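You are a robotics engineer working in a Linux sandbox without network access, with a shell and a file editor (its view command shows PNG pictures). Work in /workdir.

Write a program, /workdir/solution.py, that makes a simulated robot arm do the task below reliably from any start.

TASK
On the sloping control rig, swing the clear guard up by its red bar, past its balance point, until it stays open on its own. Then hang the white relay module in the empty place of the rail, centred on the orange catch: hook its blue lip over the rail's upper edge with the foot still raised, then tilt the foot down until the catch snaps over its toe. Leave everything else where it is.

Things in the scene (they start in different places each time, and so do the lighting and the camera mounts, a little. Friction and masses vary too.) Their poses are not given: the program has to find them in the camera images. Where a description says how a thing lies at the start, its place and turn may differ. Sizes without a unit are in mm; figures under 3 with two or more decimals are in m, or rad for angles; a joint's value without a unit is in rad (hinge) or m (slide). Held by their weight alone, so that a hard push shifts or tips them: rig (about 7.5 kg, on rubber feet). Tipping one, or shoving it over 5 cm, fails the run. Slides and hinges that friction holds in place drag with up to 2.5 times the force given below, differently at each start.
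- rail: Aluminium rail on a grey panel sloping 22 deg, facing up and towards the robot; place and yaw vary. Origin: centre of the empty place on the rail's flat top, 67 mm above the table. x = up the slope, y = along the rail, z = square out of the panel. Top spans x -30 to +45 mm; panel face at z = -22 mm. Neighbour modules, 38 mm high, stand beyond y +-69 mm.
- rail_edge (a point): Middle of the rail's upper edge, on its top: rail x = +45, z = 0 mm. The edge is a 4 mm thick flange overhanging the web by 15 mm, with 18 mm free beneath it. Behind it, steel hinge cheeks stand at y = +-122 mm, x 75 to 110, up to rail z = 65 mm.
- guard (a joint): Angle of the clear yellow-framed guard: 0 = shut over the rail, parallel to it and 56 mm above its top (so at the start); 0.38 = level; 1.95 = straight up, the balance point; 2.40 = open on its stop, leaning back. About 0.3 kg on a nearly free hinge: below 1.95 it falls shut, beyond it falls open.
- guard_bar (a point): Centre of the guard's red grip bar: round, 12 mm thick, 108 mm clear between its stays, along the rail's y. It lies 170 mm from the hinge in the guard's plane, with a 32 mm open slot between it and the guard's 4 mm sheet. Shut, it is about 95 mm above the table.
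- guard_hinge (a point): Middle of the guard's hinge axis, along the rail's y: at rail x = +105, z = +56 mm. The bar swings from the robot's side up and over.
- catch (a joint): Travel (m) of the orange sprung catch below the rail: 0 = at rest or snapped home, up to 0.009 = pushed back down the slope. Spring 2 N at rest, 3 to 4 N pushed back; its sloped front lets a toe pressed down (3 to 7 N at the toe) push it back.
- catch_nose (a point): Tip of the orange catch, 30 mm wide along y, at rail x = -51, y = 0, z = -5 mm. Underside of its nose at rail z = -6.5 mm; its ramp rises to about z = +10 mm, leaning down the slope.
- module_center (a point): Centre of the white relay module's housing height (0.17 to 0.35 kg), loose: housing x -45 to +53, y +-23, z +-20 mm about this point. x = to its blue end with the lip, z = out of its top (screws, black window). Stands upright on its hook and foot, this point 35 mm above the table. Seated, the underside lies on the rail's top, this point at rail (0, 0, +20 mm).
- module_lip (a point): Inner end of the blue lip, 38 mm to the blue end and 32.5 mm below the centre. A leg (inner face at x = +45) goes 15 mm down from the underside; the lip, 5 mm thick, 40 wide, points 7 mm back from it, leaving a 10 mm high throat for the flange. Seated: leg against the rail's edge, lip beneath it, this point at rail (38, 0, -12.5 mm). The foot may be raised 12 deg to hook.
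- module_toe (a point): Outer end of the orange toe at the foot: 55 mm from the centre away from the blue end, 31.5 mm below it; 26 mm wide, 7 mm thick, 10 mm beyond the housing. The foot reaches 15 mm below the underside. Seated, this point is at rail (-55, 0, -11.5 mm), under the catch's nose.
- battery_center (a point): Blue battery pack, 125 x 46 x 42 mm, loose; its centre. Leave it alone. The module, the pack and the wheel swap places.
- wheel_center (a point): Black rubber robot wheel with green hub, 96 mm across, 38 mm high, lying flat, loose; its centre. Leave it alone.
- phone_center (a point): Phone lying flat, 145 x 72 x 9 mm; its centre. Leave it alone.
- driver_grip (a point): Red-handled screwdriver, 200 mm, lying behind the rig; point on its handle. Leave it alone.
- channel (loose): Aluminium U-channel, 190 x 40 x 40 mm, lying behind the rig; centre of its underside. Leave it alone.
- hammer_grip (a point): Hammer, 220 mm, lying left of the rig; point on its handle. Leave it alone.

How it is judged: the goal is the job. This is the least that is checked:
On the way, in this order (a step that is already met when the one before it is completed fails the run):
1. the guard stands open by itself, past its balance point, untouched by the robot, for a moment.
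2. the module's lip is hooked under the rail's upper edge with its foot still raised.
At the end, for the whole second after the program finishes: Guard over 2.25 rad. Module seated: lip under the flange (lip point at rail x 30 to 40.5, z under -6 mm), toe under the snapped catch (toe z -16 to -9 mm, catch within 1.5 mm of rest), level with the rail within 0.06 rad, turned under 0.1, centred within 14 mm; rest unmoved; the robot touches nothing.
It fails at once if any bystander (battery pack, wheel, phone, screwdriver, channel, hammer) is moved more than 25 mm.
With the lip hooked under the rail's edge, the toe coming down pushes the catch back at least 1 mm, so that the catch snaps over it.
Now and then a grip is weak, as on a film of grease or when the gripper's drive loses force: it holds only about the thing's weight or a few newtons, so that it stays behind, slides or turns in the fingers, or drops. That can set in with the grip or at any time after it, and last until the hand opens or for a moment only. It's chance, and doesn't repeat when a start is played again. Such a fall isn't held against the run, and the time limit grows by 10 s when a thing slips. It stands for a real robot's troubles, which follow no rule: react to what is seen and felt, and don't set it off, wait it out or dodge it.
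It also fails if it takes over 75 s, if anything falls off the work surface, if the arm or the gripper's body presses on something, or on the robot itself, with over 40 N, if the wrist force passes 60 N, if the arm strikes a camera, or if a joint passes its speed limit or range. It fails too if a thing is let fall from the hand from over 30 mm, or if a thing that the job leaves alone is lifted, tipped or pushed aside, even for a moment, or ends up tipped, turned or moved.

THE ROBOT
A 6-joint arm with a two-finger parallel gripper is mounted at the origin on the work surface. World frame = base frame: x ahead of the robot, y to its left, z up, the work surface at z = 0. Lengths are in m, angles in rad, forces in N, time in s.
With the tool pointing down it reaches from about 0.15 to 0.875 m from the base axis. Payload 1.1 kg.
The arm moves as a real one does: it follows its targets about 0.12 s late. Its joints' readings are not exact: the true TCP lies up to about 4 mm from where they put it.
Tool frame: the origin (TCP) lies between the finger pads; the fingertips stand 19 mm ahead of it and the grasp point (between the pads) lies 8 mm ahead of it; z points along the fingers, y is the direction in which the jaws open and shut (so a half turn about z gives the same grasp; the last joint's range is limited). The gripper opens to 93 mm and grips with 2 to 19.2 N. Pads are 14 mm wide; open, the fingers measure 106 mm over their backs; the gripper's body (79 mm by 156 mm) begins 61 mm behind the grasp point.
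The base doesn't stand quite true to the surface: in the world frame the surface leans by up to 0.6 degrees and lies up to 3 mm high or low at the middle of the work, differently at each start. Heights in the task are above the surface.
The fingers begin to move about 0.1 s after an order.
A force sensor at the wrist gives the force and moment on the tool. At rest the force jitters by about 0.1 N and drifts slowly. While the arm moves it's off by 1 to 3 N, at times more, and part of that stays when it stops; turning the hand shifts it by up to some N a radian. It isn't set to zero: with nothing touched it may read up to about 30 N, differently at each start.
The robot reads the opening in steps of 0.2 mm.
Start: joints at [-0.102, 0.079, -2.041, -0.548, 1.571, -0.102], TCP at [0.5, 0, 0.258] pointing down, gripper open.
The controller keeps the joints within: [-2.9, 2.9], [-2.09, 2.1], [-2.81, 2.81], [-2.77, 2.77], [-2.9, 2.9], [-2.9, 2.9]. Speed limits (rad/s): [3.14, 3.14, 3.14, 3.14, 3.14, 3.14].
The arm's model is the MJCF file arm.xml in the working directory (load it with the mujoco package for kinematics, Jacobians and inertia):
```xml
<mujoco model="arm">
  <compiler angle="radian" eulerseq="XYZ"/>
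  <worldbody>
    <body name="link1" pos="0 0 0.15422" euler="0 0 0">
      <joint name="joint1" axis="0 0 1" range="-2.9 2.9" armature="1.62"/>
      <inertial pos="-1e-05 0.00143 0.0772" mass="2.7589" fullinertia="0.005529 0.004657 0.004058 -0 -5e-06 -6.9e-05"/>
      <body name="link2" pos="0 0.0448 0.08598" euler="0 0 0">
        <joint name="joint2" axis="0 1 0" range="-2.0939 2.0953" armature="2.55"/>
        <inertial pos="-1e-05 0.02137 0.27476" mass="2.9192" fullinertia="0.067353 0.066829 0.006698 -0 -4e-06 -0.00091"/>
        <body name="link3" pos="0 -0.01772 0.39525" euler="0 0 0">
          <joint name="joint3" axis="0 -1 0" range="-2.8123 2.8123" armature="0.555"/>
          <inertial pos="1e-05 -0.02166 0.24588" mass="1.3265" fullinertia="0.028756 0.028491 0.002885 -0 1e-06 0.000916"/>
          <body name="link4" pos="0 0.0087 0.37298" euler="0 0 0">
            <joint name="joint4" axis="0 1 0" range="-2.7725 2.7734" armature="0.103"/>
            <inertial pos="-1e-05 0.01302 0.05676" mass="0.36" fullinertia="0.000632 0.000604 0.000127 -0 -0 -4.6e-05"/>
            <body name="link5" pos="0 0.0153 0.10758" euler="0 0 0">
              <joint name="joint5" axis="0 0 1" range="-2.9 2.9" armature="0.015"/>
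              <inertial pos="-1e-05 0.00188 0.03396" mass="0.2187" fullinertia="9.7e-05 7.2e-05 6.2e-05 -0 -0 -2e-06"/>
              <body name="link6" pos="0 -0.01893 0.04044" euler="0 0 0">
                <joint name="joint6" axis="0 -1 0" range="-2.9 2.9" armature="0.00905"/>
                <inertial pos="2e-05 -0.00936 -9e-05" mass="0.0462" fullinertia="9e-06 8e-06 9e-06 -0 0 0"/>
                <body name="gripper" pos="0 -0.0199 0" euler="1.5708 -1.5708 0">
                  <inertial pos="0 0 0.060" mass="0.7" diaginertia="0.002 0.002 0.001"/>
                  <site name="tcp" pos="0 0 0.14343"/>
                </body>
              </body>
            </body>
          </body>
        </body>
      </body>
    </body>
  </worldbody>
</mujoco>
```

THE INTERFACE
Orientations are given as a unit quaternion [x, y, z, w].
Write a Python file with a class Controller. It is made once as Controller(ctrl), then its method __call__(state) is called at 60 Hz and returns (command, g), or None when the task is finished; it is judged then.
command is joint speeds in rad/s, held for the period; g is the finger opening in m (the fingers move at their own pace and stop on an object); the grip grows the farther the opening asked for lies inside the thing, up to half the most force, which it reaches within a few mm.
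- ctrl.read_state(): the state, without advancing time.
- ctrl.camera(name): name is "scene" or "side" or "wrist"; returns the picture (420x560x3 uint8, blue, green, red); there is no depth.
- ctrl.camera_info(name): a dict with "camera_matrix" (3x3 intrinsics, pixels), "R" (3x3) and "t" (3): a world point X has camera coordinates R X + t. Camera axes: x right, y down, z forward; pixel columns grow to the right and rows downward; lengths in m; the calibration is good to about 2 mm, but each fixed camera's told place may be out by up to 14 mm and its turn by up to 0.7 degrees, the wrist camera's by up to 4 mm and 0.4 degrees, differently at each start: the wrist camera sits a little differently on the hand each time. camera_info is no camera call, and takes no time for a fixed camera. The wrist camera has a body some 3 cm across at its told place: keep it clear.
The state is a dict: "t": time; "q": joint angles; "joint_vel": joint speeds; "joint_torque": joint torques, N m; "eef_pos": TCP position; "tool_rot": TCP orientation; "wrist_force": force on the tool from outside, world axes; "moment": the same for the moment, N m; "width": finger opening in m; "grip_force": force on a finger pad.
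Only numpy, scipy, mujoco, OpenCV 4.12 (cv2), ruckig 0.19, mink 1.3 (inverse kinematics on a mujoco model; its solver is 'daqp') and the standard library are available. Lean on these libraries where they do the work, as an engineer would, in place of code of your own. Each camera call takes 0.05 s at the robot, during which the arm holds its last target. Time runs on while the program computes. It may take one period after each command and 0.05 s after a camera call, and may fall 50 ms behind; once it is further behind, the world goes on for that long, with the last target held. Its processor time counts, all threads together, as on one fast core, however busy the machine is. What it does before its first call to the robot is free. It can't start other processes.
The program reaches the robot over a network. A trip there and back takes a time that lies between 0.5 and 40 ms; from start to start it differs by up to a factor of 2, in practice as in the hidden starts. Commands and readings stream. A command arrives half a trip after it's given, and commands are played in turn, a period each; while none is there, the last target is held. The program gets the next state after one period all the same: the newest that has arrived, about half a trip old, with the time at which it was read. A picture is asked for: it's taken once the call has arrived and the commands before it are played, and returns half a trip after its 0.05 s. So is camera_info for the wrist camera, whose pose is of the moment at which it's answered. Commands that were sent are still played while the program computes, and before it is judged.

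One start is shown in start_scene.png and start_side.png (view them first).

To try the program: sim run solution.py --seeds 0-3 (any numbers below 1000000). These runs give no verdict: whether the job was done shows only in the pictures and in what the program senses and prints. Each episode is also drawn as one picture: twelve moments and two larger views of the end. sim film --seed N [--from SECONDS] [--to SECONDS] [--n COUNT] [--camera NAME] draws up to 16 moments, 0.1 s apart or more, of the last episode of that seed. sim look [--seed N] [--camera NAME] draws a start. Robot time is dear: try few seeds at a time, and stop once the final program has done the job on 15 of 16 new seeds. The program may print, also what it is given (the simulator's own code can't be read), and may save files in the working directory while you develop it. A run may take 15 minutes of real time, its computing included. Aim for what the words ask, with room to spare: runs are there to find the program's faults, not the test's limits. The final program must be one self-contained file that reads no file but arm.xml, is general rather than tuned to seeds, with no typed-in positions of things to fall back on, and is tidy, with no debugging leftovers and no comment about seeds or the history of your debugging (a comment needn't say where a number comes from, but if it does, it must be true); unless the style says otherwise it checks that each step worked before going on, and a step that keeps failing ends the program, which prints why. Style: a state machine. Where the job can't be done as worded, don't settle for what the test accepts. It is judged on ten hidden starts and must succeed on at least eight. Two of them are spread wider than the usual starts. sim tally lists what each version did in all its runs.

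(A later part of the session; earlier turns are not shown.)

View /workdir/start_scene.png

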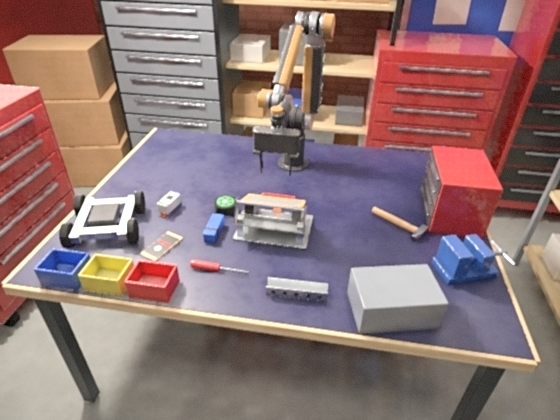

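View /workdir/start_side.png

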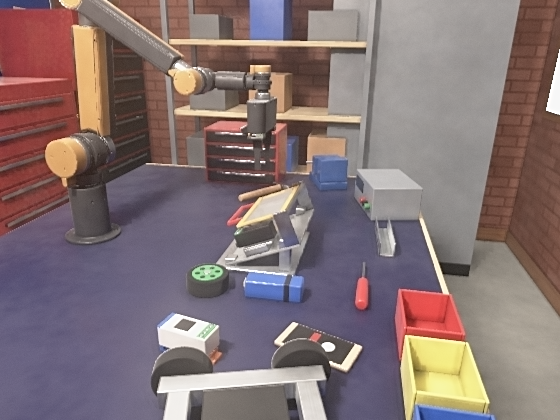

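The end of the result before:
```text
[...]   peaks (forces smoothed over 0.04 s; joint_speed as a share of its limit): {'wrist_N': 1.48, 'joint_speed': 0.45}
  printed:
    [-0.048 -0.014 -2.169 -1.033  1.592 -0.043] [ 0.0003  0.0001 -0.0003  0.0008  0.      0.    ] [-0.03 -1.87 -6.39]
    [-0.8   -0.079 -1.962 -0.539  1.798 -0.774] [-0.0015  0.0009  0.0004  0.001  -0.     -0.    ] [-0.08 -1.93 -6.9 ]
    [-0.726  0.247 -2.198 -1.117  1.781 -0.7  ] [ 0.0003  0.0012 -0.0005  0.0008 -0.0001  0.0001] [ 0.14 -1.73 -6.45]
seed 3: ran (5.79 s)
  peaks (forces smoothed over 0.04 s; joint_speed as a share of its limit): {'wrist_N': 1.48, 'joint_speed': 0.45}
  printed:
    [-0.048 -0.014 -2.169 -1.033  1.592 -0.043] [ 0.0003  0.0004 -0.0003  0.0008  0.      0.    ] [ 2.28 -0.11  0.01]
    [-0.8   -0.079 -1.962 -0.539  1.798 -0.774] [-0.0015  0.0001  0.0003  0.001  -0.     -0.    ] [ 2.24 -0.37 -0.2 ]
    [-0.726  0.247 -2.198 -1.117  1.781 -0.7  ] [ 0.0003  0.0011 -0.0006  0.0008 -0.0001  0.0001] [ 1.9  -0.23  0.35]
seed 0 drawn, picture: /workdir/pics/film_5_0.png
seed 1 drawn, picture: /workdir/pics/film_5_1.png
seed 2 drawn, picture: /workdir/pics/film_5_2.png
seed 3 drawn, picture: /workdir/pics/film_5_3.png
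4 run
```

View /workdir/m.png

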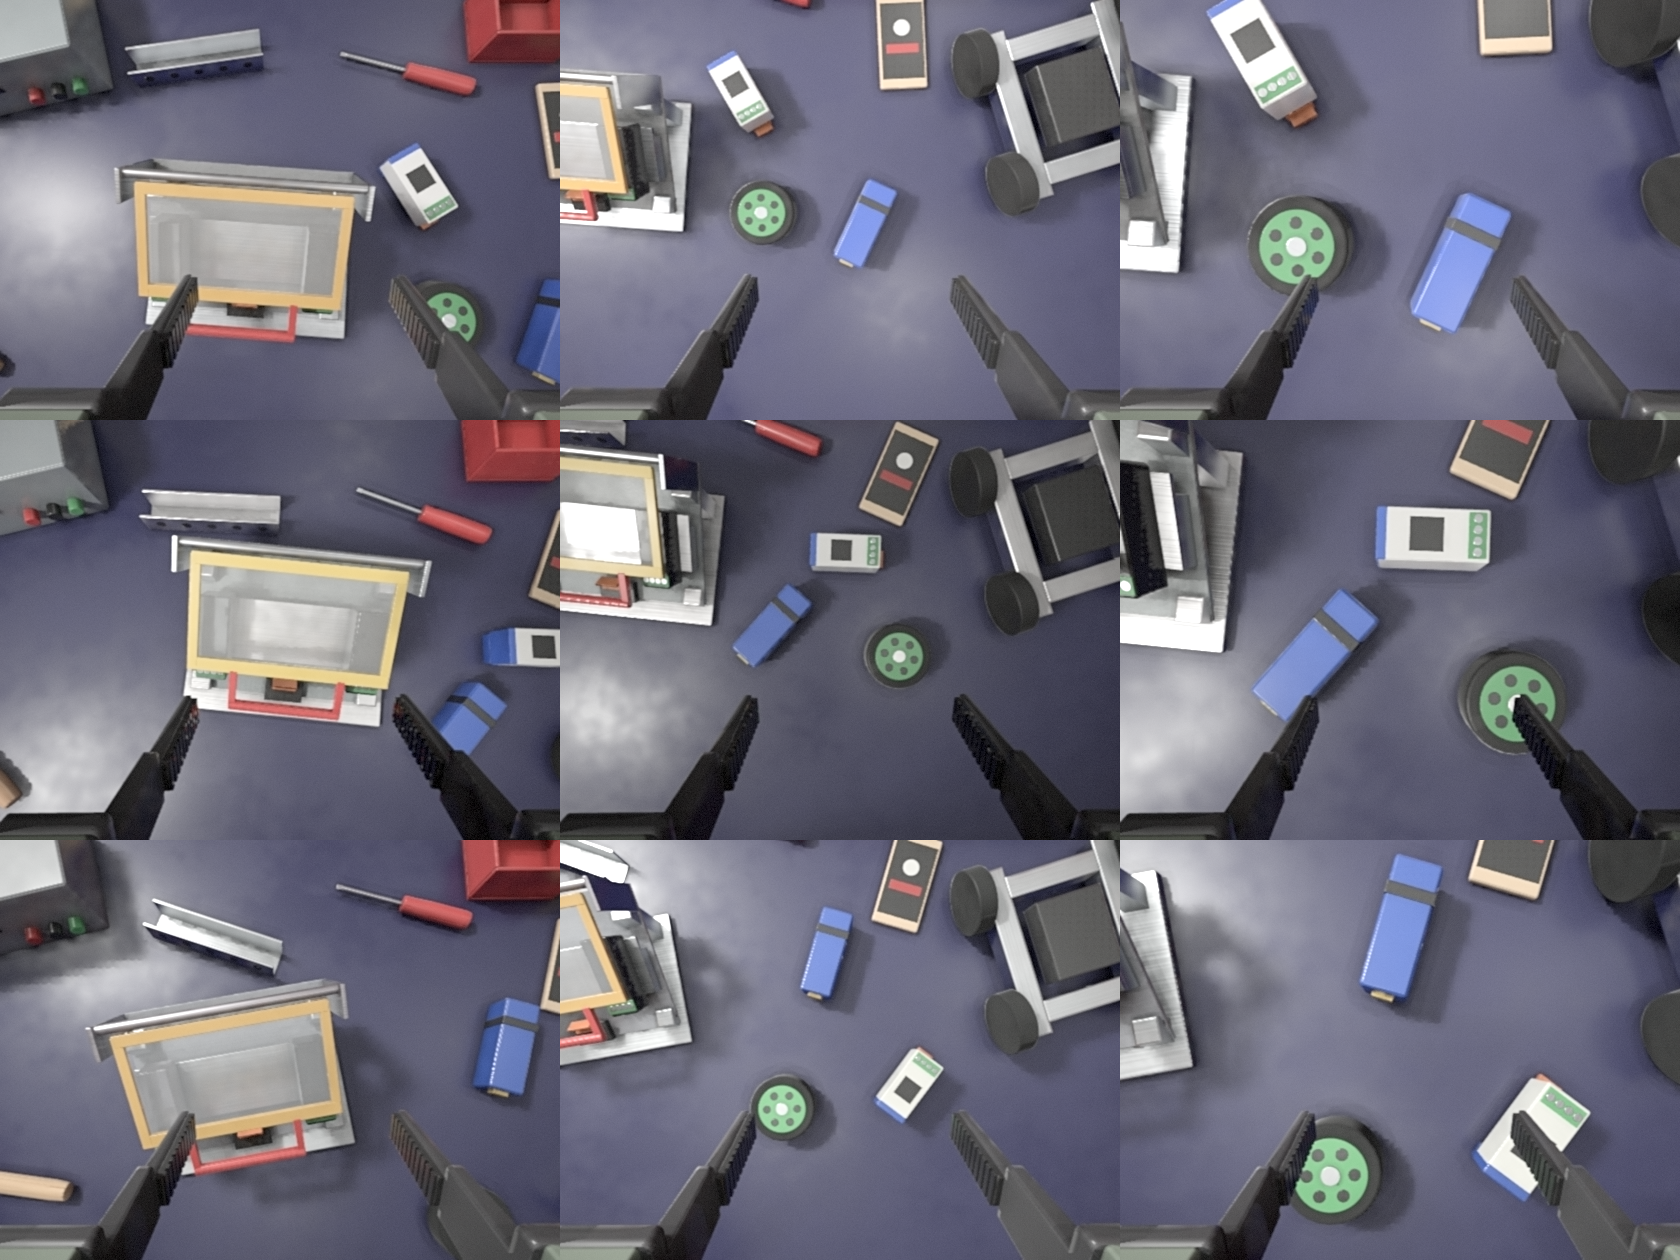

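```bash
cd /workdir; cat > dev/meas.py <<'E'
import pickle,glob,cv2,numpy as np
from scipy.optimize import least_squares
from scipy.spatial.transform import Rotation as Ro
np.set_printoptions(precision=4,suppress=True,linewidth=150)
D=[pickle.load(open(f,'rb')) for f in sorted(glob.glob('data/survey*'))]
def pose(p,R):
    T=np.eye(4);T[:3,:3]=R;T[:3,3]=p;return T
def proj(i,X):
    u=(i['camera_matrix']@(i['R']@np.atleast_2d(X).T+i['t'][:,None])).T; return u[:,:2]/u[:,2:]
def back(i,uv,z):
    c=-i['R'].T@i['t']; d=i['R'].T@np.linalg.solve(i['camera_matrix'],[*uv,1]); return c+d*(z-c[2])/d[2]
def rect(im,i,T,x0,x1,y0,y1,s):
    A=np.array([[s,0,x0],[0,-s,y1],[0,0,0],[0,0,1]])
    H=i['camera_matrix']@np.c_[i['R'],i['t']]@T@A
    return cv2.warpPerspective(im,H,(round((x1-x0)/s),round((y1-y0)/s)),flags=cv2.WARP_INVERSE_MAP|cv2.INTER_CUBIC)
def quad(im):
    h=cv2.cvtColor(im,cv2.COLOR_BGR2HSV); m=cv2.inRange(h,(13,60,90),(35,255,255))
    cs,hi=cv2.findContours(m,cv2.RETR_CCOMP,cv2.CHAIN_APPROX_NONE)
    cs=sorted(cs,key=cv2.contourArea)[::-1][:2]
    return [c[:,0].astype(float) for c in cs]
if __name__=='__main__':
  outs=[]
  for d,bar in zip(D,[(238,335),(284,292),(248,320)]):
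    im,i=d[3][1:3]; cs=quad(im); b=back(i,bar,.0946)
    def T(p): return pose(b,Ro.from_euler('ZY',[p,-np.radians(22)]).as_matrix())
    def loc(c,p):
        H=i['camera_matrix']@np.c_[i['R'],i['t']]@T(p)[:,[0,1,3]]; return cv2.perspectiveTransform(c[None],np.linalg.inv(H))[0]
    ys=np.arange(-.5,.5,.002); y=ys[np.argmin([np.prod(np.ptp(loc(cs[1],p),axis=0)) for p in ys])]
    print(b,y,[(loc(c,y).min(0),loc(c,y).max(0)) for c in cs])
    outs.append(rect(im,i,T(y),-.03,.2,-.14,.14,.0005))
  m=[]
  for d,c,e in [(D[0],(133,40),(162,88)),(D[1],(307,113),(358,115))]:
    im,i=d[5][1:3]; a=back(i,c,.055);b=back(i,e,.055); y=np.arctan2(*(a-b)[1::-1])
    m.append(rect(im,i,pose(a,Ro.from_euler('Z',y).as_matrix()),-.078,.06,-.04,.04,.0002))
  cv2.imwrite('m.png',np.vstack([np.hstack(outs),np.hstack(m)]))
E
python dev/meas.py
```

View /workdir/m.png

```text
[0.4526 0.0795 0.0946] 4.440892098500626e-16 [(array([ 0.0308, -0.1201]), array([0.1729, 0.1046])), (array([ 0.2533, -0.2887]), array([ 0.2542, -0.2868]))]
[0.4995 0.0285 0.0946] -0.10599999999999965 [(array([ 0.0376, -0.1096]), array([0.1691, 0.1114])), (array([ 0.0545, -0.0987]), array([0.1563, 0.1033]))]
[0.4687 0.0687 0.0946] -0.13199999999999967 [(array([-0.0024, -0.0922]), array([0.1865, 0.1556])), (array([-0.0864,  0.2062]), array([-0.0621,  0.2894]))]
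```

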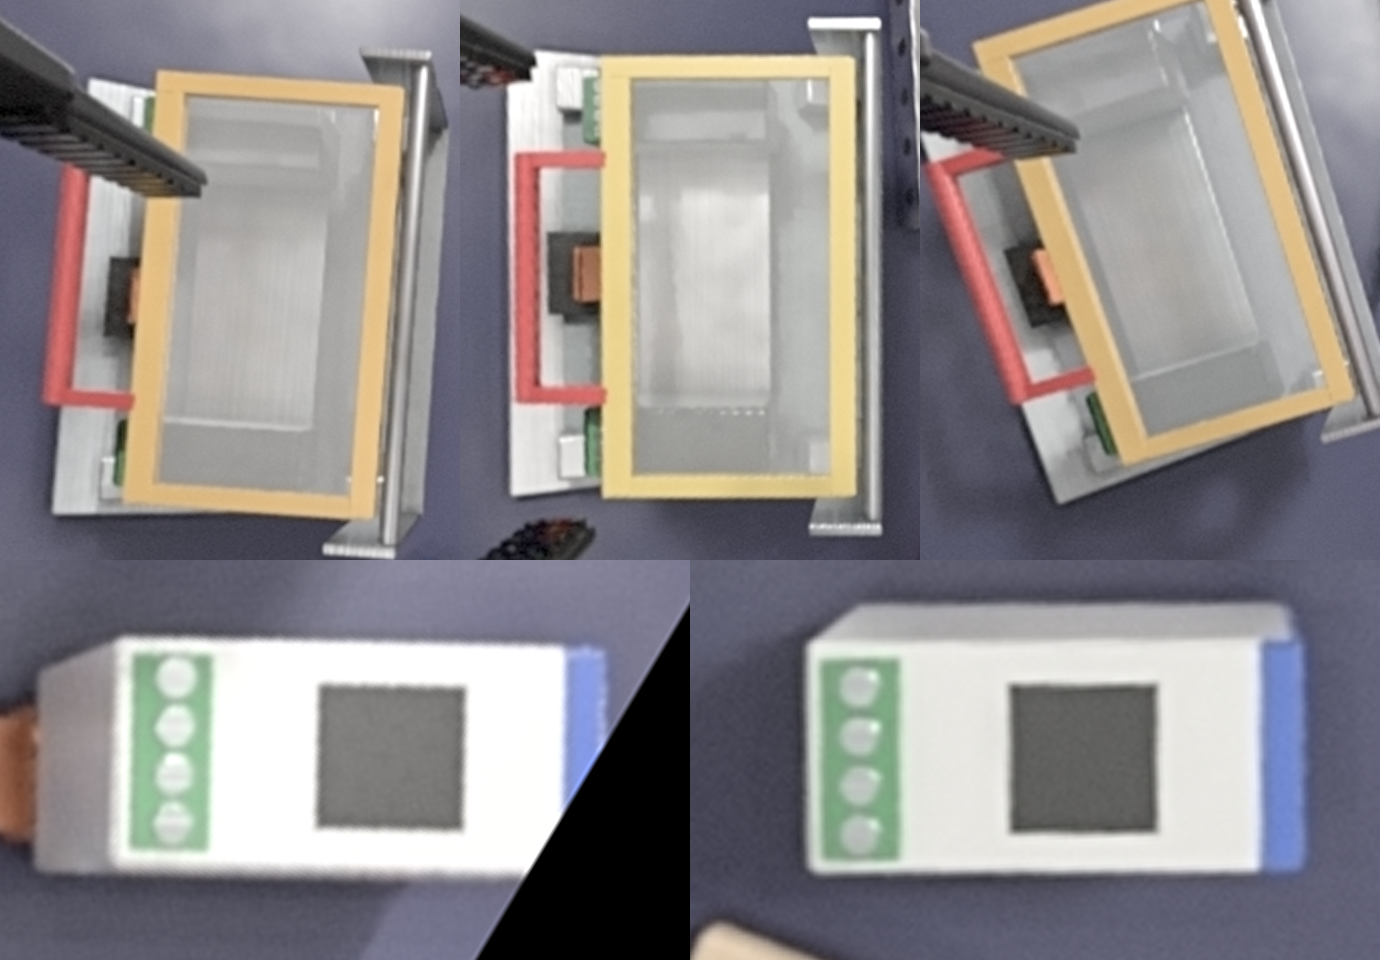

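```bash
cd /workdir; cat > dev/a_head.py <<'E'
"""Open the rig's guard, then hook the relay module on the rail and snap it in.

The job is a state machine (class Controller). Each state is a generator that yields one
command per period and returns the next state. Poses are 4x4 matrices; units are m, rad, N, s.
"""
from collections import Counter, deque

import cv2
import mink
import mujoco
import numpy as np
import ruckig
from scipy.optimize import least_squares
from scipy.spatial.transform import Rotation

DT = 1 / 60

# The rig, in the rail's frame.
SLOPE = np.radians(22)
RAIL_HEIGHT = 0.067
RAIL_EDGE = np.array([0.045, 0, 0])
HINGE = np.array([0.105, 0, 0.056])
BAR_REACH = 0.170
GUARD_STOP = 2.40

# The module, in its own frame.
MODULE_HEIGHT = 0.035
MODULE_TOP = 0.020
THROAT = np.array([0.045, 0, -0.020])  # where the leg meets the underside
LIP = np.array([0.038, 0, -0.0325])
TOE = np.array([-0.055, 0, -0.0315])
WINDOW = (-0.005, 0.025, 0.015)  # patches of its top: from x, to x, half width
TERMINALS = (-0.043, -0.027, 0.020)
WHITE_TOP = (-0.045, 0.045, 0.023)
BLUE_END = (0.045, 0.053, 0.023)


# ---------------------------------------------------------------- geometry

def pose(position=(0, 0, 0), yaw=0.0, pitch=0.0, roll=0.0):
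    """A pose whose x axis heads along yaw and rises by pitch."""
    T = np.eye(4)
    T[:3, :3] = Rotation.from_euler("ZYX", [yaw, -pitch, roll]).as_matrix()
    T[:3, 3] = position
    return T


def shift(x=0.0, y=0.0, z=0.0):
    T = np.eye(4)
    T[:3, 3] = x, y, z
    return T


def from_vector(v):
    """The pose with translation v[:3] and rotation vector v[3:]."""
    T = shift(*v[:3])
    T[:3, :3] = Rotation.from_rotvec(v[3:]).as_matrix()
    return T


def to_vector(T):
    return np.r_[T[:3, 3], Rotation.from_matrix(T[:3, :3]).as_rotvec()]


def apply(T, points):
    return np.asarray(points) @ T[:3, :3].T + T[:3, 3]


def yaw_of(T):
    return np.arctan2(-T[0, 1], T[1, 1])


def pitch_of(T):
    return np.arctan2(T[2, 0], T[2, 2])


def wrap(angle):
    return (angle + np.pi) % (2 * np.pi) - np.pi


inv = np.linalg.inv


def guard_frame(angle):
    """The guard in the rail's frame: origin on the hinge, the bar on its -x axis."""
    return pose(HINGE, pitch=-angle)


E
cat > dev/b_vision.py <<'E'
# ---------------------------------------------------------------- vision

# Weights on (blue, green, red) that bring out one colour against its surroundings.
YELLOW = (-1.0, 0.4, 0.6)
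RED = (-0.2, -0.8, 1.0)
DARK = (-0.3, -0.4, -0.3)
NOT_RED = (0.0, -0.3, -0.7)


class View:
    """One picture, with the camera's pose and the tool's pose when it was taken."""

    def __init__(self, image, info, tool):
        self.image = image
        self.tool = tool
        self.K = np.asarray(info["camera_matrix"], float)
        self.from_world = shift(*info["t"])
        self.from_world[:3, :3] = info["R"]
        self.camera = inv(self.from_world)
        self.smooth = cv2.GaussianBlur(image.astype(np.float32), (0, 0), 0.8)

    def project(self, points):
        rays = apply(self.from_world, points) @ self.K.T
        return rays[..., :2] / np.maximum(rays[..., 2:], 1e-3)

    def at_height(self, pixel, height):
        ray = self.camera[:3, :3] @ np.linalg.solve(self.K, [*pixel, 1])
        return self.camera[:3, 3] + ray * (height - self.camera[2, 3]) / ray[2]

    def guard_masks(self):
        """Where the picture is yellow and where it is red, as 0 or 1."""
        hue, saturation, value = cv2.split(cv2.cvtColor(self.image, cv2.COLOR_BGR2HSV))
        yellow = (hue >= 13) & (hue <= 36) & (saturation > 45) & (value > 70)
        red = ((hue <= 6) | (hue >= 170)) & (saturation > 80) & (value > 50)
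        return yellow.astype(np.float32), red.astype(np.float32)


def sample(image, pixels):
    """Bilinear look-up of a 2-D array of pixels; zero outside the picture."""
    return cv2.remap(image, pixels.astype(np.float32), None, cv2.INTER_LINEAR)


def corners(patch, z):
    x0, x1, half = patch
    return np.array([[x0, -half, z], [x1, -half, z], [x1, half, z], [x0, half, z]])


def sides(points, colour):
    return [(a, b, colour) for a, b in zip(points, np.roll(points, -1, axis=0))]


class Outline:
    """Straight colour edges (start, end, colour) of a thing; seen from +z the colour is on the left."""

    STEP = 0.5  # pixels between samples across an edge

    def __init__(self, edges, spacing):
        rows = []
        for start, end, colour in edges:
            span = np.subtract(end, start)
            length = np.linalg.norm(span)
            for s in np.linspace(0, 1, max(int(length / spacing), 3) + 2)[1:-1]:
                rows.append([start + s * span, span / length, colour])
        self.points, self.tangents, self.colours = np.array(rows).transpose(1, 0, 2)

    def match(self, view, T, reach):
        """Model points whose edge shows within reach pixels, its normals and its pixels."""
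        pixels = view.project(apply(T, self.points))
        along = view.project(apply(T, self.points + 1e-3 * self.tangents)) - pixels
        normals = np.c_[along[:, 1], -along[:, 0]] / np.linalg.norm(along, axis=1, keepdims=True)
        offsets = np.arange(-reach - 1, reach + 1.01, self.STEP)
        lines = pixels[:, None] + offsets[:, None] * normals[:, None]
        profile = np.einsum("nkc,nc->nk", sample(view.smooth, lines), self.colours)
        rise = np.gradient(profile, self.STEP, axis=1)
        peak = 1 + np.argmax((rise * (1 - 0.3 * np.abs(offsets) / reach))[:, 1:-1], axis=1)
        before, top, after = (rise[np.arange(len(peak)), peak + k] for k in (-1, 0, 1))
        vertex = 0.5 * (before - after) / np.minimum(before - 2 * top + after, -1e-6)
        inside = np.all((lines > 1) & (lines < np.array(view.image.shape[1::-1]) - 2), axis=(1, 2))
        good = inside & (top > 5) & (top >= before) & (top >= after)
        found = pixels + (offsets[peak] + self.STEP * vertex)[:, None] * normals
        return self.points[good], normals[good], found[good]

    def fit(self, views, place, spread, reaches=(8, 4, 2)):
        """Fit the pose place(p), p having the prior 0 +- spread.

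        Returns p and the share of the outline that lies on edges in the pictures.
        """
        spread = np.asarray(spread)

        def misses(u):
            T = place(u * spread)
            return np.concatenate([np.sum((view.project(apply(T, points)) - found) * normals, axis=1)
                                   for view, (points, normals, found) in zip(views, matches)])

        u = np.zeros(len(spread))
        for reach in reaches:
            matches = [self.match(view, place(u * spread), reach) for view in views]
            soft = reach / 5
            u = least_squares(lambda u: np.r_[soft * np.arcsinh(misses(u) / soft), u], u,
                              ftol=1e-4, max_nfev=12).x
        return u * spread, np.sum(np.abs(misses(u)) < 1.2) / (len(self.points) * len(views))


FRAME_OUTER = (-0.132, -0.008, 0.110)
FRAME_INNER = (-0.118, -0.020, 0.100)
FRAME_FACE = 0.003
GUARD_OUTLINE = Outline(
    sides(corners(FRAME_OUTER, FRAME_FACE), YELLOW) + sides(corners(FRAME_INNER, FRAME_FACE)[::-1], YELLOW)
    + sides(corners((-BAR_REACH - 0.006, -BAR_REACH + 0.006, 0.052), 0), RED)[1::2], spacing=0.006)
FRAME_POINTS = Outline(sides(corners(np.add(FRAME_OUTER, FRAME_INNER) / 2, 0), YELLOW), 0.015).points
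BAR_POINTS = np.linspace([-BAR_REACH, -0.058, 0], [-BAR_REACH, 0.058, 0], 12)
MODULE_OUTLINE = Outline(
    sides(corners(WINDOW, MODULE_TOP + 0.0005), DARK) + sides(corners(TERMINALS, MODULE_TOP + 0.001), NOT_RED)
    + sides(corners(BLUE_END, MODULE_TOP), NOT_RED)[3:], spacing=0.002)


def guard_scores(view, guards):
    """How well each of the guard poses covers yellow with its frame and red with its bar, 0 to 1."""
    guards = np.asarray(guards)
    total = 0
    for mask, points, weight in zip(view.guard_masks(), (FRAME_POINTS, BAR_POINTS), (0.7, 0.3)):
        near = cv2.GaussianBlur(cv2.dilate(mask, np.ones((5, 5))), (0, 0), 2.5)
        world = points @ guards[:, :3, :3].transpose(0, 2, 1) + guards[:, None, :3, 3]
        total = total + weight * sample(near, view.project(world)).mean(axis=1)
    return total


def spot_rail(view):
    """The rail's rough pose, from a red bar with the shut guard's frame behind it, or None."""
    _, _, stats, centres = cv2.connectedComponentsWithStats(view.guard_masks()[1].astype(np.uint8))
    bar = apply(guard_frame(0), [-BAR_REACH, 0, 0])
    bar_height = apply(pose((0, 0, RAIL_HEIGHT), pitch=SLOPE), bar)[2]
    turns = np.array([pose(yaw=yaw) for yaw in np.arange(-1.2, 1.2, 0.05)])
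    nudges = np.array([pose((x, y, 0), pitch=SLOPE) @ shift(*-bar)
                       for x in np.arange(-0.018, 0.007, 0.006) for y in np.arange(-0.032, 0.033, 0.008)])
    around = (turns[:, None] @ nudges).reshape(-1, 4, 4)
    best, best_score = None, 0.4
    for blob in 1 + np.argsort(-stats[1:, cv2.CC_STAT_AREA])[:8]:
        rails = shift(*view.at_height(centres[blob], bar_height)) @ around
        scores = guard_scores(view, rails @ guard_frame(0))
        if scores.max() > best_score:
            best, best_score = rails[scores.argmax()], scores.max()
    return best


def fit_rail(views, rail):
    """The rail's pose from the edges of the shut guard, or None."""
    def place(p):
        return shift(*rail[:3, 3]) @ from_vector(p) @ shift(*-rail[:3, 3]) @ rail

    p, share = GUARD_OUTLINE.fit(views, lambda p: place(p) @ guard_frame(0),
                                 [0.02, 0.02, 0.003, 0.002, 0.002, 0.1], reaches=(10, 5, 2))
    return place(p) if share > 0.45 else None


def top_pattern():
    """Points (x, y) on the module's top, and their rough colours."""
    x, y = (grid.ravel() for grid in np.meshgrid(np.arange(-0.042, 0.052, 0.002), np.arange(-0.018, 0.019, 0.004)))
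    colours = np.full((len(x), 3), 220.0)
    for (x0, x1, half), colour in ((WINDOW, (80, 80, 80)), (TERMINALS, (150, 190, 135)), (BLUE_END, (210, 130, 100))):
        colours[(x > x0) & (x < x1) & (np.abs(y) < half)] = colour
    return np.c_[x, y], colours


PATTERN_POINTS, PATTERN_COLOURS = top_pattern()


def pattern_score(colours):
    """The lesser of the correlations with the module's top, in brightness and in tint."""
    def parts(c):
        grey = c.mean(axis=1, keepdims=True)
        return [(part - part.mean(axis=0)).ravel() for part in (grey, c - grey)]

    return min(a @ b / (np.linalg.norm(a) * np.linalg.norm(b) + 1e-6)
               for a, b in zip(parts(colours), parts(PATTERN_COLOURS)))


def spot_window(view):
    """Corner pixels of the dark square around which the module's top shows best, or None."""
    grey = cv2.cvtColor(view.smooth, cv2.COLOR_BGR2GRAY)
    square = corners(WINDOW, 0)[:, :2].astype(np.float32)
    best, best_score = None, 0.6
    for level in range(70, 250, 20):
        for contour in cv2.findContours((grey < level).astype(np.uint8), cv2.RETR_LIST, cv2.CHAIN_APPROX_SIMPLE)[0]:
            area = -cv2.contourArea(contour, oriented=True)
            if not 120 < area < 20000:
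                continue
            quad = cv2.approxPolyN(contour, 4, ensure_convex=True).reshape(-1, 2).astype(np.float32)
            if len(quad) != 4 or area < 0.85 * cv2.contourArea(quad):
                continue
            if cv2.contourArea(quad, oriented=True) > 0:
                quad = quad[::-1]
            for turn in range(4):
                pixels = np.roll(quad, turn, axis=0)
                if area > 2000:
                    warp = cv2.getPerspectiveTransform(square, pixels)
                else:  # too small to show its perspective
                    warp = np.linalg.lstsq(np.c_[square, np.ones(4)], np.c_[pixels, np.ones(4)], rcond=None)[0].T
                score = pattern_score(sample(view.smooth, cv2.perspectiveTransform(PATTERN_POINTS[None], warp))[0])
                if score > best_score:
                    best, best_score = pixels, score
    return best


def fit_module(view, guess, spread):
    """The module's pose near the guess, and the share of its outline that agrees."""
    p, share = MODULE_OUTLINE.fit([view], lambda p: guess @ from_vector(p), spread, reaches=(8, 5, 3, 2))
    return guess @ from_vector(p), share


def find_module(view):
    """The module's pose, wherever its top shows in the picture, or None."""
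    pixels = spot_window(view)
    if pixels is None:
        return None
    _, turns, places, _ = cv2.solvePnPGeneric(corners(WINDOW, 0), pixels.astype(float), view.K, None,
                                              flags=cv2.SOLVEPNP_IPPE)
    guesses = [view.camera @ from_vector(np.r_[place.ravel(), turn.ravel()]) @ shift(z=-MODULE_TOP)
               for turn, place in zip(turns, places)]
    guesses.append(pose(apply(guesses[0], [0, 0, MODULE_TOP]), yaw_of(guesses[0])) @ shift(z=-MODULE_TOP))
    module, share = max((fit_module(view, guess, [0.03] * 3 + [0.3] * 3) for guess in guesses[::-1]),
                        key=lambda fit: fit[1])
    return module if share > 0.6 else None


E
cat > dev/t1.py <<'E'
exec(open('dev/a_head.py').read()+open('dev/b_vision.py').read())
import pickle,glob,time
np.set_printoptions(precision=4,suppress=True,linewidth=150)
for f in sorted(glob.glob('data/survey*')):
    d=pickle.load(open(f,'rb')); V=[View(x[1],x[2],None) for x in d]
    for k in (0,3):
        t=time.time(); r=spot_rail(V[k]); t1=time.time()
        if r is None: print('none');continue
        r2=fit_rail([V[k]],r); print('rail',k,r[:3,3],yaw_of(r),r2[:3,3],yaw_of(r2),pitch_of(r2),t1-t,time.time()-t1)
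    r2=fit_rail([V[0],V[3]],r);print('both',r2[:3,3],yaw_of(r2))
    for k in (0,1,3,4,5):
        t=time.time(); m=find_module(V[k]); print('mod',k,None if m is None else (m[:3,3],round(yaw_of(m),3),m[2,:2]),round(time.time()-t,3))
E
python dev/t1.py
```

```text
Traceback (most recent call last):
  File "/workdir/dev/t1.py", line 9, in <module>
    r2=fit_rail([V[k]],r); print('rail',k,r[:3,3],yaw_of(r),r2[:3,3],yaw_of(r2),pitch_of(r2),t1-t,time.time()-t1)
                                                            ~~^^^^^^
TypeError: 'NoneType' object is not subscriptable
```

```bash
cd /workdir; cat > dev/t2.py <<'E'
exec(open('dev/a_head.py').read()+open('dev/b_vision.py').read())
import pickle,glob,time
np.set_printoptions(precision=4,suppress=True,linewidth=150)
rows=[]
for f in sorted(glob.glob('data/survey*')):
    d=pickle.load(open(f,'rb')); V=[View(x[1],x[2],None) for x in d]; o=[]
    for k in (0,3):
        r=spot_rail(V[k]); im=V[k].image.copy(); y,rd=V[k].guard_masks(); im[y>0]=(0,255,255); im[rd>0]=(0,0,255)
        for u in V[k].project(apply(r@guard_frame(0),GUARD_OUTLINE.points)): cv2.circle(im,tuple(u.round().astype(int)),1,(255,0,0))
        for u in GUARD_OUTLINE.match(V[k],r@guard_frame(0),10)[2]: cv2.circle(im,tuple(u.round().astype(int)),1,(0,155,0))
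        o.append(im); print(fit_rail([V[k]],r))
    rows.append(np.vstack(o))
cv2.imwrite('m.png',np.hstack(rows))
E
python dev/t2.py
```

View /workdir/m.png

```text
None
None
None
None
None
None
```

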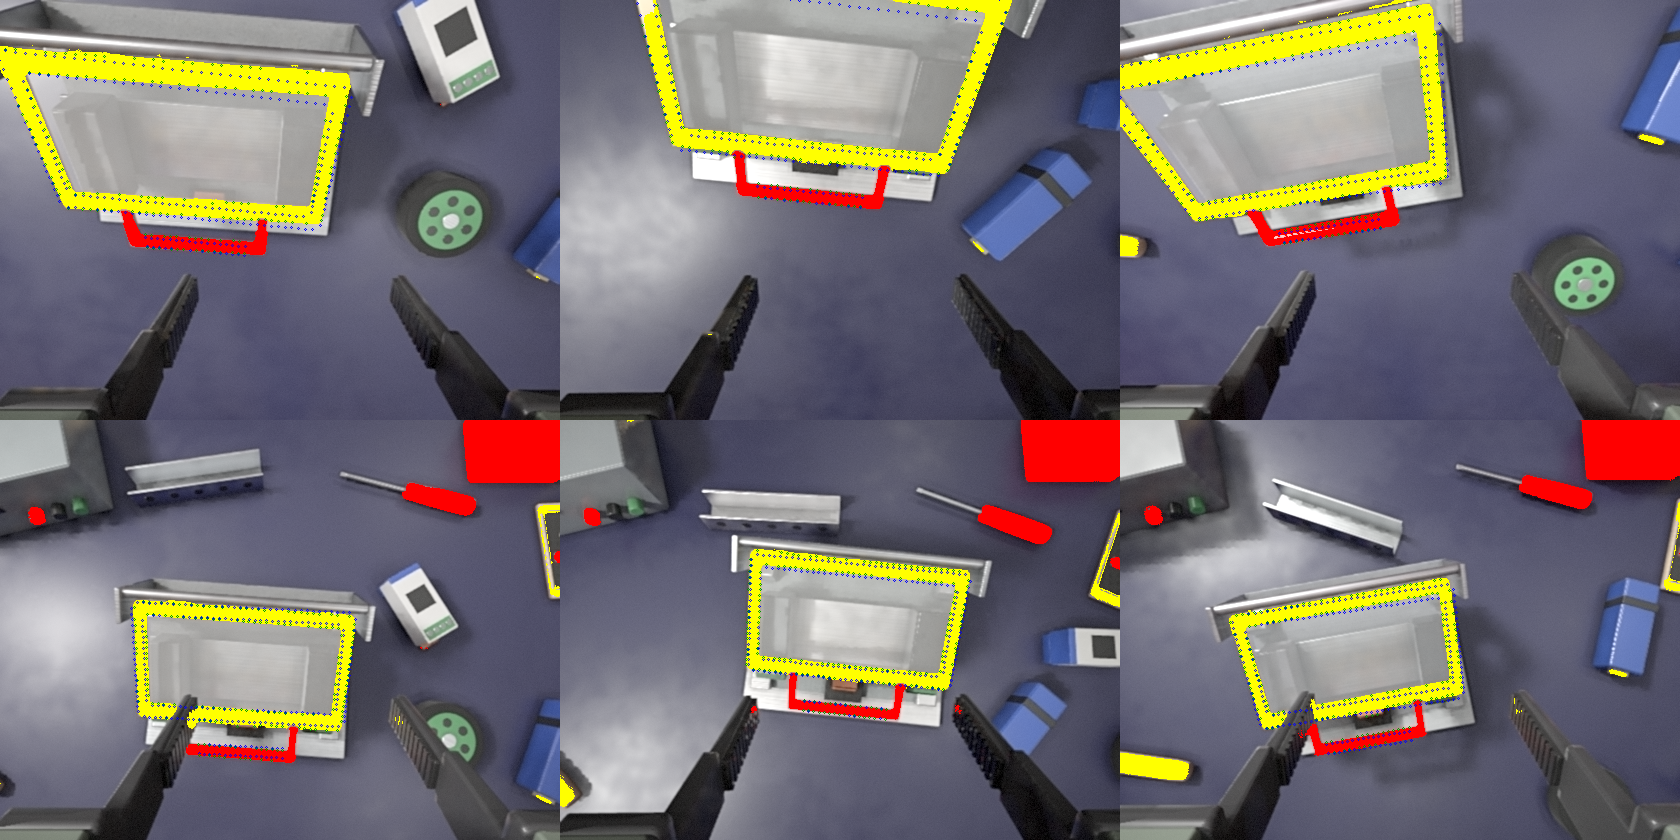

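```bash
cd /workdir; cat > dev/t3.py <<'E'
exec(open('dev/a_head.py').read()+open('dev/b_vision.py').read().replace("        found = pixels +","        print(inside.sum(),(top>5).sum(),profile[3],rise[3],lines[3,:3],normals[3],self.colours[3],view.smooth.max())\n        found = pixels +"))
import pickle,glob,time
np.set_printoptions(precision=2,suppress=True,linewidth=150)
d=pickle.load(open(sorted(glob.glob('data/survey*'))[0],'rb')); V=[View(x[1],x[2],None) for x in d]
r=spot_rail(V[0]); print(len(GUARD_OUTLINE.match(V[0],r@guard_frame(0),10)[2]))
E
python dev/t3.py
```

```text
240 241 [-12.17 -11.76 -11.24 -10.65  -9.96  -9.17  -8.26  -7.25  -6.17  -5.03  -4.08  -3.08  -2.26  -1.37  -0.17   0.98   2.95   4.86   8.23  11.65  16.91
  22.21  29.12  36.47  43.6   51.14  57.67  64.21  69.25  73.73  76.99  79.49  81.31  82.39  83.2   83.55  83.72  83.62  83.36  82.84  82.09  80.88
  79.37  76.91  74.33] [ 0.81  0.93  1.12  1.28  1.48  1.7   1.92  2.09  2.22  2.09  1.95  1.82  1.71  2.09  2.35  3.12  3.88  5.28  6.79  8.68 10.56 12.21 14.27 14.48
 14.67 14.07 13.07 11.58  9.52  7.75  5.76  4.32  2.89  1.89  1.16  0.53  0.07 -0.37 -0.78 -1.26 -1.96 -2.73 -3.96 -5.03 -5.16] [[334.32 211.96]
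 [333.83 211.84]
 [333.34 211.72]] [-0.97 -0.24] [-1.   0.4  0.6] 254.87508
162
```

```bash
cd /workdir; python - <<'E'
s=open('dev/b_vision.py').read()
s=s.replace("""        peak = 1 + np.argmax((rise * (1 - 0.3 * np.abs(offsets) / reach))[:, 1:-1], axis=1)
""","""        crests = rise[:, 1:-1] * (rise[:, 1:-1] >= np.maximum(rise[:, :-2], rise[:, 2:]))
        peak = 1 + np.argmax(crests * (1 - 0.3 * np.abs(offsets[1:-1]) / reach), axis=1)
""")
open('dev/b_vision.py','w').write(s)
E
sed -i 's/print(fit_rail(\[V\[k\]\],r))/print(len(GUARD_OUTLINE.match(V[k],r@guard_frame(0),10)[2]),GUARD_OUTLINE.fit([V[k]],lambda p:r@from_vector(p)@guard_frame(0),[.02]*3+[.1]*3))/' dev/t2.py; python dev/t2.py
```

View /workdir/m.png

```text
230 (array([ 0.0026,  0.    , -0.0022, -0.0056,  0.0111,  0.0323]), np.float64(0.6024590163934426))
236 (array([-0.0052,  0.0007, -0.0037, -0.0201,  0.04  , -0.0178]), np.float64(0.9016393442622951))
175 (array([ 0.0015, -0.0002,  0.0011,  0.0104,  0.0631, -0.0091]), np.float64(0.5368852459016393))
239 (array([-0.0001,  0.0019,  0.0015,  0.0072,  0.0481, -0.0046]), np.float64(0.8975409836065574))
227 (array([-0.0002,  0.0012, -0.0009, -0.0001,  0.0259,  0.0302]), np.float64(0.7213114754098361))
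233 (array([ 0.0003,  0.0006, -0.0039, -0.0083,  0.026 ,  0.0288]), np.float64(0.8237704918032787))
```

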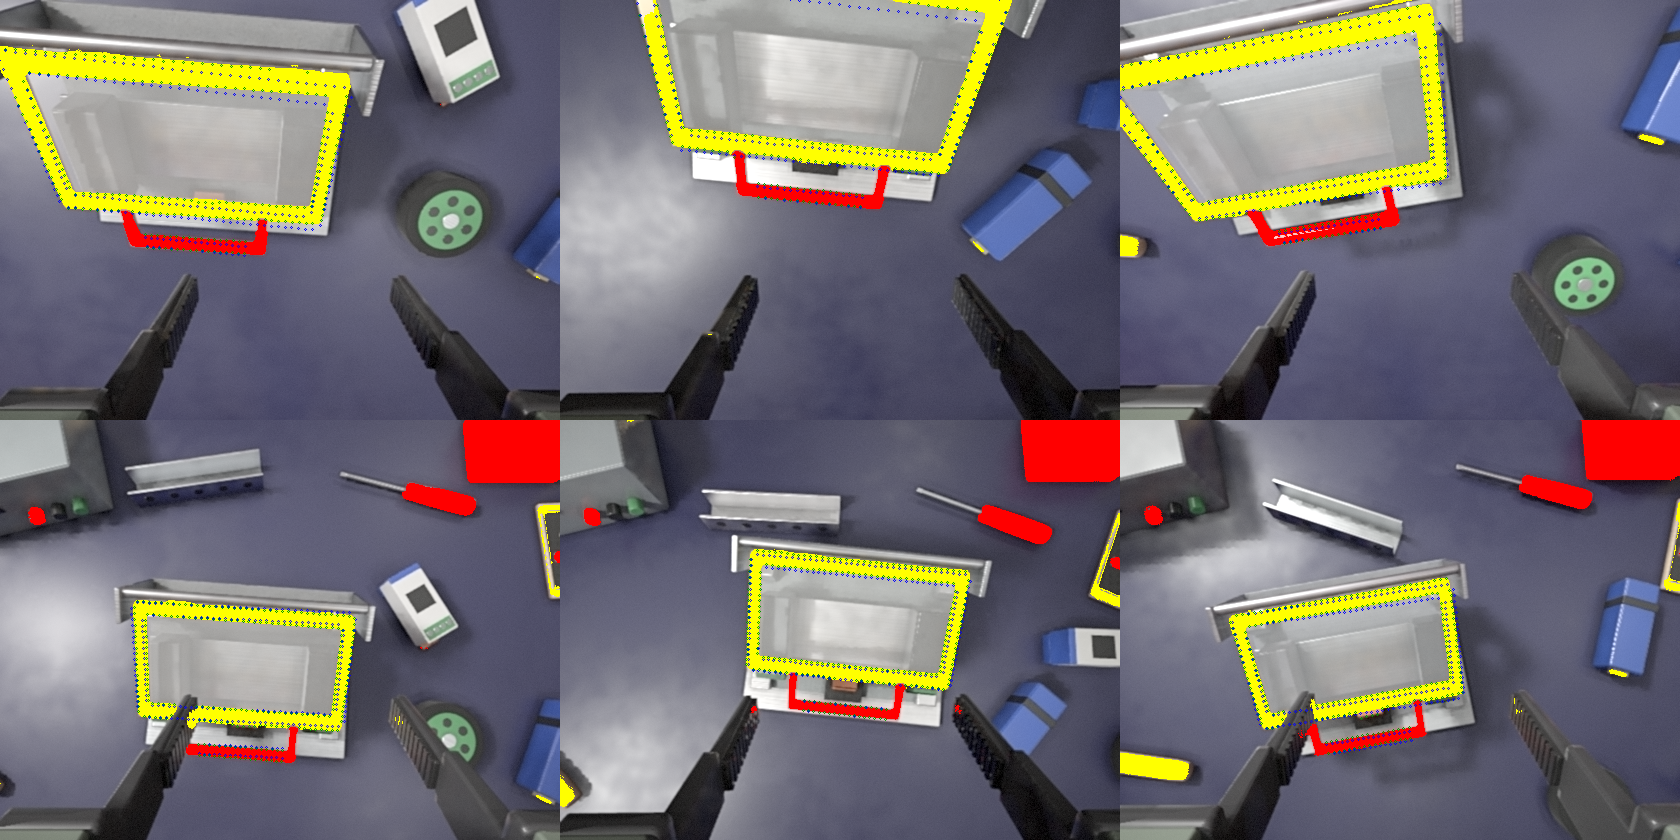

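```bash
cd /workdir; python - <<'E'
s=open('dev/b_vision.py').read()
s=s.replace('''    """Straight colour edges (start, end, colour) of a thing; seen from +z the colour is on the left."""
''','''    """Straight edges (start, end, colour, depth) of a thing; seen from +z the colour is on the left.

    An edge with a depth tops a wall of that colour: where the wall shows, its foot is the boundary.
    """
''')
s=s.replace("""def sides(points, colour):
    return [(a, b, colour) for""","""def sides(points, colour, depth=0.0):
    return [(a, b, colour, depth) for""")
s=s.replace("for start, end, colour in edges","for start, end, colour, depth in edges")
s=s.replace("span / length, colour])","span / length, colour, (0, 0, -depth)])").replace("self.tangents, self.colours =","self.tangents, self.colours, self.walls =")
s=s.replace("""        pixels = view.project(apply(T, self.points))
        along = view.project(apply(T, self.points + 1e-3""","""        wall_shows = np.cross(self.tangents, (inv(T) @ view.camera)[:3, 3] - self.points)[:, 2:] < 0
        points = self.points + self.walls * wall_shows
        pixels = view.project(apply(T, points))
        along = view.project(apply(T, points + 1e-3""").replace("return self.points[good]","return points[good]")
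open('dev/b_vision.py','w').write(s)
E
cat > dev/cal.py <<'E'
exec(open('dev/a_head.py').read()+open('dev/b_vision.py').read())
import pickle,glob,time
np.set_printoptions(precision=2,suppress=True,linewidth=170)
def edges(d):
    d=d/1000
    return sides(corners(d[0:3],d[6]),YELLOW,d[7])+sides(corners(d[3:6],d[6])[::-1],YELLOW,d[8])+sides(corners((-BAR_REACH - 0.006, -BAR_REACH + 0.006, 0.052), 0), RED)[1::2]
def calib(S,d0):
  R0=[spot_rail(V[1]) for V in S]
  x=np.r_[d0,np.zeros(9*len(S))]
  sp=np.r_[[5]*6,2,2,2,np.tile([20,20,3,5,5,100,2,2,2],len(S))]
  def res(x):
    out=[];E=edges(x[:9])
    for i,V in enumerate(S):
        p=x[9+9*i:18+9*i]/1000; T=R0[i]@from_vector(p[:6])@guard_frame(0)
        for j,v in enumerate(V):
            Tv=shift(*v.camera[:3,:3]@p[6:])@T; c=(inv(Tv)@v.camera)[:3,3]
            for k,(a,b,col,dep) in enumerate(E):
                if rem: M[i,j,k]=Outline([E[k]],.006).match(v,Tv,reach)[2]
                w=np.array([0,0,-dep])*(np.cross(b-a,c-a)[2]<0)
                A,B=v.project(apply(Tv,[a+w,b+w])); n=np.array([(B-A)[1],-(B-A)[0]]);n/=np.linalg.norm(n)
                out.append((M[i,j,k]-A)@n)
    return out
  x0=x.copy();M={}
  for reach in (14,8,4,3,3):
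    rem=True;res(x);rem=False
    x=least_squares(lambda x:np.r_[np.concatenate(res(x)),(x-x0)/sp],x,loss='soft_l1',f_scale=.7).x
  print(x[:9]);print(x[9:].reshape(-1,9)); print(np.array([np.median(r) if len(r) else np.nan for r in res(x)]).reshape(-1,10))
  for i in range(len(S)): T=R0[i]@from_vector(x[9+9*i:15+9*i]/1000); print(T[:3,3]*1000,yaw_of(T),pitch_of(T))
if __name__=='__main__':
  S=[[View(x[1],x[2],None) for x in pickle.load(open(f,'rb'))[0:4:3]] for f in sorted(glob.glob('data/survey*'))]
  calib(S,[-132,-8,110,-118,-18,100,3,6,3])
E
python dev/cal.py
```

```text
[-133.53  -12.23  105.86 -118.78  -24.03   95.81    1.87    3.23    1.9 ]
[[  1.88  -0.25   7.19  -2.93  -2.72 -21.43  -0.01  -1.73  -2.35]
 [  3.73   1.82  11.34   2.01   3.6   -3.85  -0.05  -2.95  -3.24]
 [  4.42   0.23   4.57  14.75 -12.95  25.14   0.04  -3.13  -4.97]]
[[ 0.04 -0.1   0.35  0.06  0.97 -0.28 -0.09 -0.37 -1.52 -1.64]
 [-0.15 -0.12  0.28 -0.13  0.01  0.09 -0.06  0.09 -0.46 -0.54]
 [-0.08   nan -0.15  0.41 -0.46  0.52 -0.27  0.58 -0.79 -0.56]
 [-0.07 -0.22 -0.1   0.17 -0.4   0.   -0.32  0.53  0.16  0.24]
 [-0.    0.24  0.09 -0.37  0.48  0.02  0.26 -1.03 -1.8  -1.29]
 [-0.15  0.13 -0.06 -0.22  0.07  0.1  -0.12 -0.24 -0.47 -0.6 ]]
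[537.38  72.94  74.37] -0.0709623955353695 0.3866393480958445
[582.3   21.74  78.92] -0.10282522045618589 0.38036851245449305
[548.96  80.51  72.9 ] 0.17885732031526122 0.3969850703901397
```

```bash
cd /workdir; sed -i 's/^FRAME_OUTER.*/FRAME_OUTER = (-0.132, -0.008, 0.109)/; s/^FRAME_INNER.*/FRAME_INNER = (-0.118, -0.019, 0.099)/; s/sides(corners(FRAME_OUTER, FRAME_FACE), YELLOW) + sides(corners(FRAME_INNER, FRAME_FACE)\[::-1\], YELLOW)/sides(corners(FRAME_OUTER, FRAME_FACE), YELLOW, 0.004) + sides(corners(FRAME_INNER, FRAME_FACE)[::-1], YELLOW, 0.002)/' dev/b_vision.py; sed -i 's/r2=fit_rail(\[V\[k\]\],r);/r2=fit_rail([V[k]],r); r2=np.eye(4) if r2 is None else r2;/' dev/t1.py; python dev/t1.py
cat > dev/c_arm.py <<'E'
# ---------------------------------------------------------------- arm

OPEN = 0.093
JOINT_SPEED = 2.4
JOINT_MARGIN = 0.06


class Unreachable(Exception):
    pass


class Arm:
    """Motions and senses. A motion is a generator of (joint speeds, opening) commands."""

    def __init__(self, ctrl):
        self.ctrl = ctrl
        self.model = mujoco.MjModel.from_xml_path("arm.xml")
        self.config = mink.Configuration(self.model)
        self.task = mink.FrameTask("tcp", "site", position_cost=1.0, orientation_cost=0.3, lm_damping=1e-3)
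        self.limits = [mink.ConfigurationLimit(self.model, min_distance_from_limits=JOINT_MARGIN)]
        self.state = self.q = self.start_q = self.target = None
        self.speeds = np.zeros(6)
        self.opening = OPEN
        self.forces = deque(maxlen=10)
        self.force_zero = np.zeros(3)

    def sense(self, state):
        self.state = state
        self.forces.append(np.array(state["wrist_force"]))
        if self.q is None:
            self.q = self.start_q = np.array(state["q"])
            self.target = self.tool

    @property
    def tool(self):
        return from_vector(np.r_[self.state["eef_pos"], Rotation.from_quat(self.state["tool_rot"]).as_rotvec()])

    @property
    def width(self):
        return self.state["width"]

    @property
    def force(self):
        return np.mean(list(self.forces)[-3:], axis=0) - self.force_zero

    def solve(self, goal, q, rounds):
        self.config.update(q)
        self.task.set_target(mink.SE3.from_matrix(goal))
        for _ in range(rounds):
            change = mink.solve_ik(self.config, [self.task], 1.0, "daqp", damping=1e-6, limits=self.limits)
            size = np.abs(change).max()
            self.config.integrate_inplace(change, min(1.0, 0.4 / (size + 1e-9)))
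            if size < 1e-3:
                break
        return self.config.q.copy()

    def joints_for(self, goal):
        """Joint angles that reach the goal with the elbow and wrist as at the start, or None."""
        seed = self.start_q.copy()
        seed[0] = np.arctan2(goal[1, 3], goal[0, 3])
        twist = wrap(seed[0] - np.arctan2(goal[1, 0], goal[0, 0]))
        q = self.solve(goal @ pose(yaw=-twist), seed, 40)
        if np.abs(self.task.compute_error(self.config)).max() > 1e-3:
            return None
        q[5] = wrap(q[5] + twist)
        return q

    def step(self, goal):
        """The command for one period that takes the target to the goal."""
        self.target = goal
        speeds = (self.solve(goal, self.q, 2) - self.q) / DT
        self.speeds = speeds * min(1.0, JOINT_SPEED / (np.abs(speeds).max() + 1e-9))
        self.q = self.q + self.speeds * DT
        return self.speeds, self.opening

    def hold(self, seconds):
        for _ in range(round(seconds / DT)):
            yield self.step(self.target)

    def fingers(self, opening, seconds=0.45):
        self.opening = opening
        yield from self.hold(seconds)

    def zero_force(self, seconds=0.4):
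        yield from self.hold(seconds)
        self.force_zero = np.mean(self.forces, axis=0)

    def look(self, settle=0.3):
        """A View from the wrist camera, once the arm has come to rest."""
        yield from self.hold(settle)
        view = View(self.ctrl.camera("wrist"), self.ctrl.camera_info("wrist"), self.tool)
        yield from self.hold(DT)
        return view

    def follow(self, path, rate, ramp=0.35, until=None):
        """Run along path(s), s from 0 to 1 at up to rate per second. True if until() ended it."""
        plan = ruckig.InputParameter(1)
        plan.current_position, plan.target_position = [0.0], [1.0]
        plan.max_velocity, plan.max_acceleration, plan.max_jerk = [rate], [rate / ramp], [3 * rate / ramp ** 2]
        timing = ruckig.Trajectory(1)
        ruckig.Ruckig(1).calculate(plan, timing)
        for t in np.arange(DT, timing.duration + DT, DT):
            if until and until():
                return True
            yield self.step(path(timing.at_time(min(t, timing.duration))[0][0]))
        return False

    def move(self, goal, speed=0.35, spin=1.6, ramp=0.35, until=None):
        """Go straight to the goal, turning the way that the last joint allows."""
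        q = self.joints_for(goal)
        if q is None or abs(q[5]) > self.model.jnt_range[5, 1] - JOINT_MARGIN:
            raise Unreachable(f"the arm cannot reach {np.round(goal[:3, 3], 3)}")
        start = self.target
        swing = (q[0] - q[5]) - (self.q[0] - self.q[5])
        lean = to_vector(inv(pose(yaw=swing) @ start) @ goal)[3:]
        travel = goal[:3, 3] - start[:3, 3]

        def path(s):
            T = pose(yaw=s * swing) @ start @ from_vector(np.r_[0, 0, 0, s * lean])
            T[:3, 3] = start[:3, 3] + s * travel
            return T

        turn = max(abs(swing), np.abs(q - self.q).max())
        seconds = max(np.linalg.norm(travel) / speed, turn / spin, 0.02)
        return (yield from self.follow(path, 1 / seconds, ramp, until))

    def feel(self, direction, distance, limit, speed=0.008):
        """Creep along a direction until limit newtons push back. True if they did."""
        def touched():
            return -self.force @ direction > limit

        goal = shift(*direction * distance) @ self.target
        lag = self.target[:3, 3] - self.tool[:3, 3]
        if not (yield from self.move(goal, speed, ramp=0.1, until=touched)):
            yield from self.hold(0.2)
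            return touched()
        ahead = (self.target[:3, 3] - self.tool[:3, 3] - lag) @ direction
        self.target = shift(*-direction * ahead) @ self.target
        return True


E
```

```text
rail 0 [0.5335 0.0753 0.067 ] -0.09999999999999896 [0.5365 0.075  0.067 ] -0.0699578115112074 0.3849087965453608 0.022837400436401367 0.017573118209838867
rail 3 [0.5383 0.0731 0.067 ] -0.049999999999998934 [0.5365 0.0739 0.0646] -0.07237339481917639 0.3836418237926541 0.06760954856872559 0.013314008712768555
both [0.5366 0.0748 0.0668] -0.07037243055683229
mod 0 (array([ 0.6322, -0.1574,  0.0282]), np.float64(0.522), array([ 0.0206, -0.017 ])) 0.045
mod 1 None 0.015
mod 3 (array([ 0.6326, -0.1566,  0.0272]), np.float64(0.525), array([0.0471, 0.0304])) 0.041
mod 4 (array([ 0.6423, -0.1452,  0.0061]), np.float64(0.513), array([ 0.1053, -0.0155])) 0.047
mod 5 (array([ 0.6348, -0.1493,  0.0253]), np.float64(0.518), array([ 0.0309, -0.0067])) 0.043
rail 0 [0.581 0.023 0.067] -0.09999999999999896 [0.5843 0.0225 0.0717] -0.10347893959408237 0.3838936750268765 0.009773969650268555 0.01166081428527832
rail 3 [0.5829 0.0198 0.067 ] -0.09999999999999896 [0.584  0.0215 0.0706] -0.10337831642576575 0.38320650843927007 0.05199599266052246 0.012040376663208008
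both [0.5841 0.0221 0.0712] -0.10322021339259478
mod 0 None 0.007
mod 1 None 0.019
mod 3 None 0.009
mod 4 (array([ 0.5747, -0.3071,  0.0306]), np.float64(1.545), array([0.0807, 0.0414])) 0.041
mod 5 (array([ 0.5753, -0.3088,  0.0345]), np.float64(1.54), array([ 0.0438, -0.0042])) 0.037
rail 0 [0.5485 0.0807 0.067 ] 0.15000000000000124 [0.5497 0.082  0.0675] 0.1791281023898547 0.38466926568712867 0.010277748107910156 0.013059616088867188
rail 3 [0.5466 0.0799 0.067 ] 0.15000000000000124 [0.5489 0.0812 0.066 ] 0.17883023150015784 0.3842554307950238 0.05794978141784668 0.01138448715209961
both [0.5492 0.0817 0.0667] 0.17860349688066623
mod 0 None 0.008
mod 1 (array([ 0.399 , -0.3469, -0.0093]), np.float64(2.506), array([0.0317, 0.0135])) 0.048
mod 3 None 0.007
mod 4 (array([ 0.4128, -0.3987,  0.022 ]), np.float64(2.503), array([ 0.0337, -0.0924])) 0.041
mod 5 None 0.007
```

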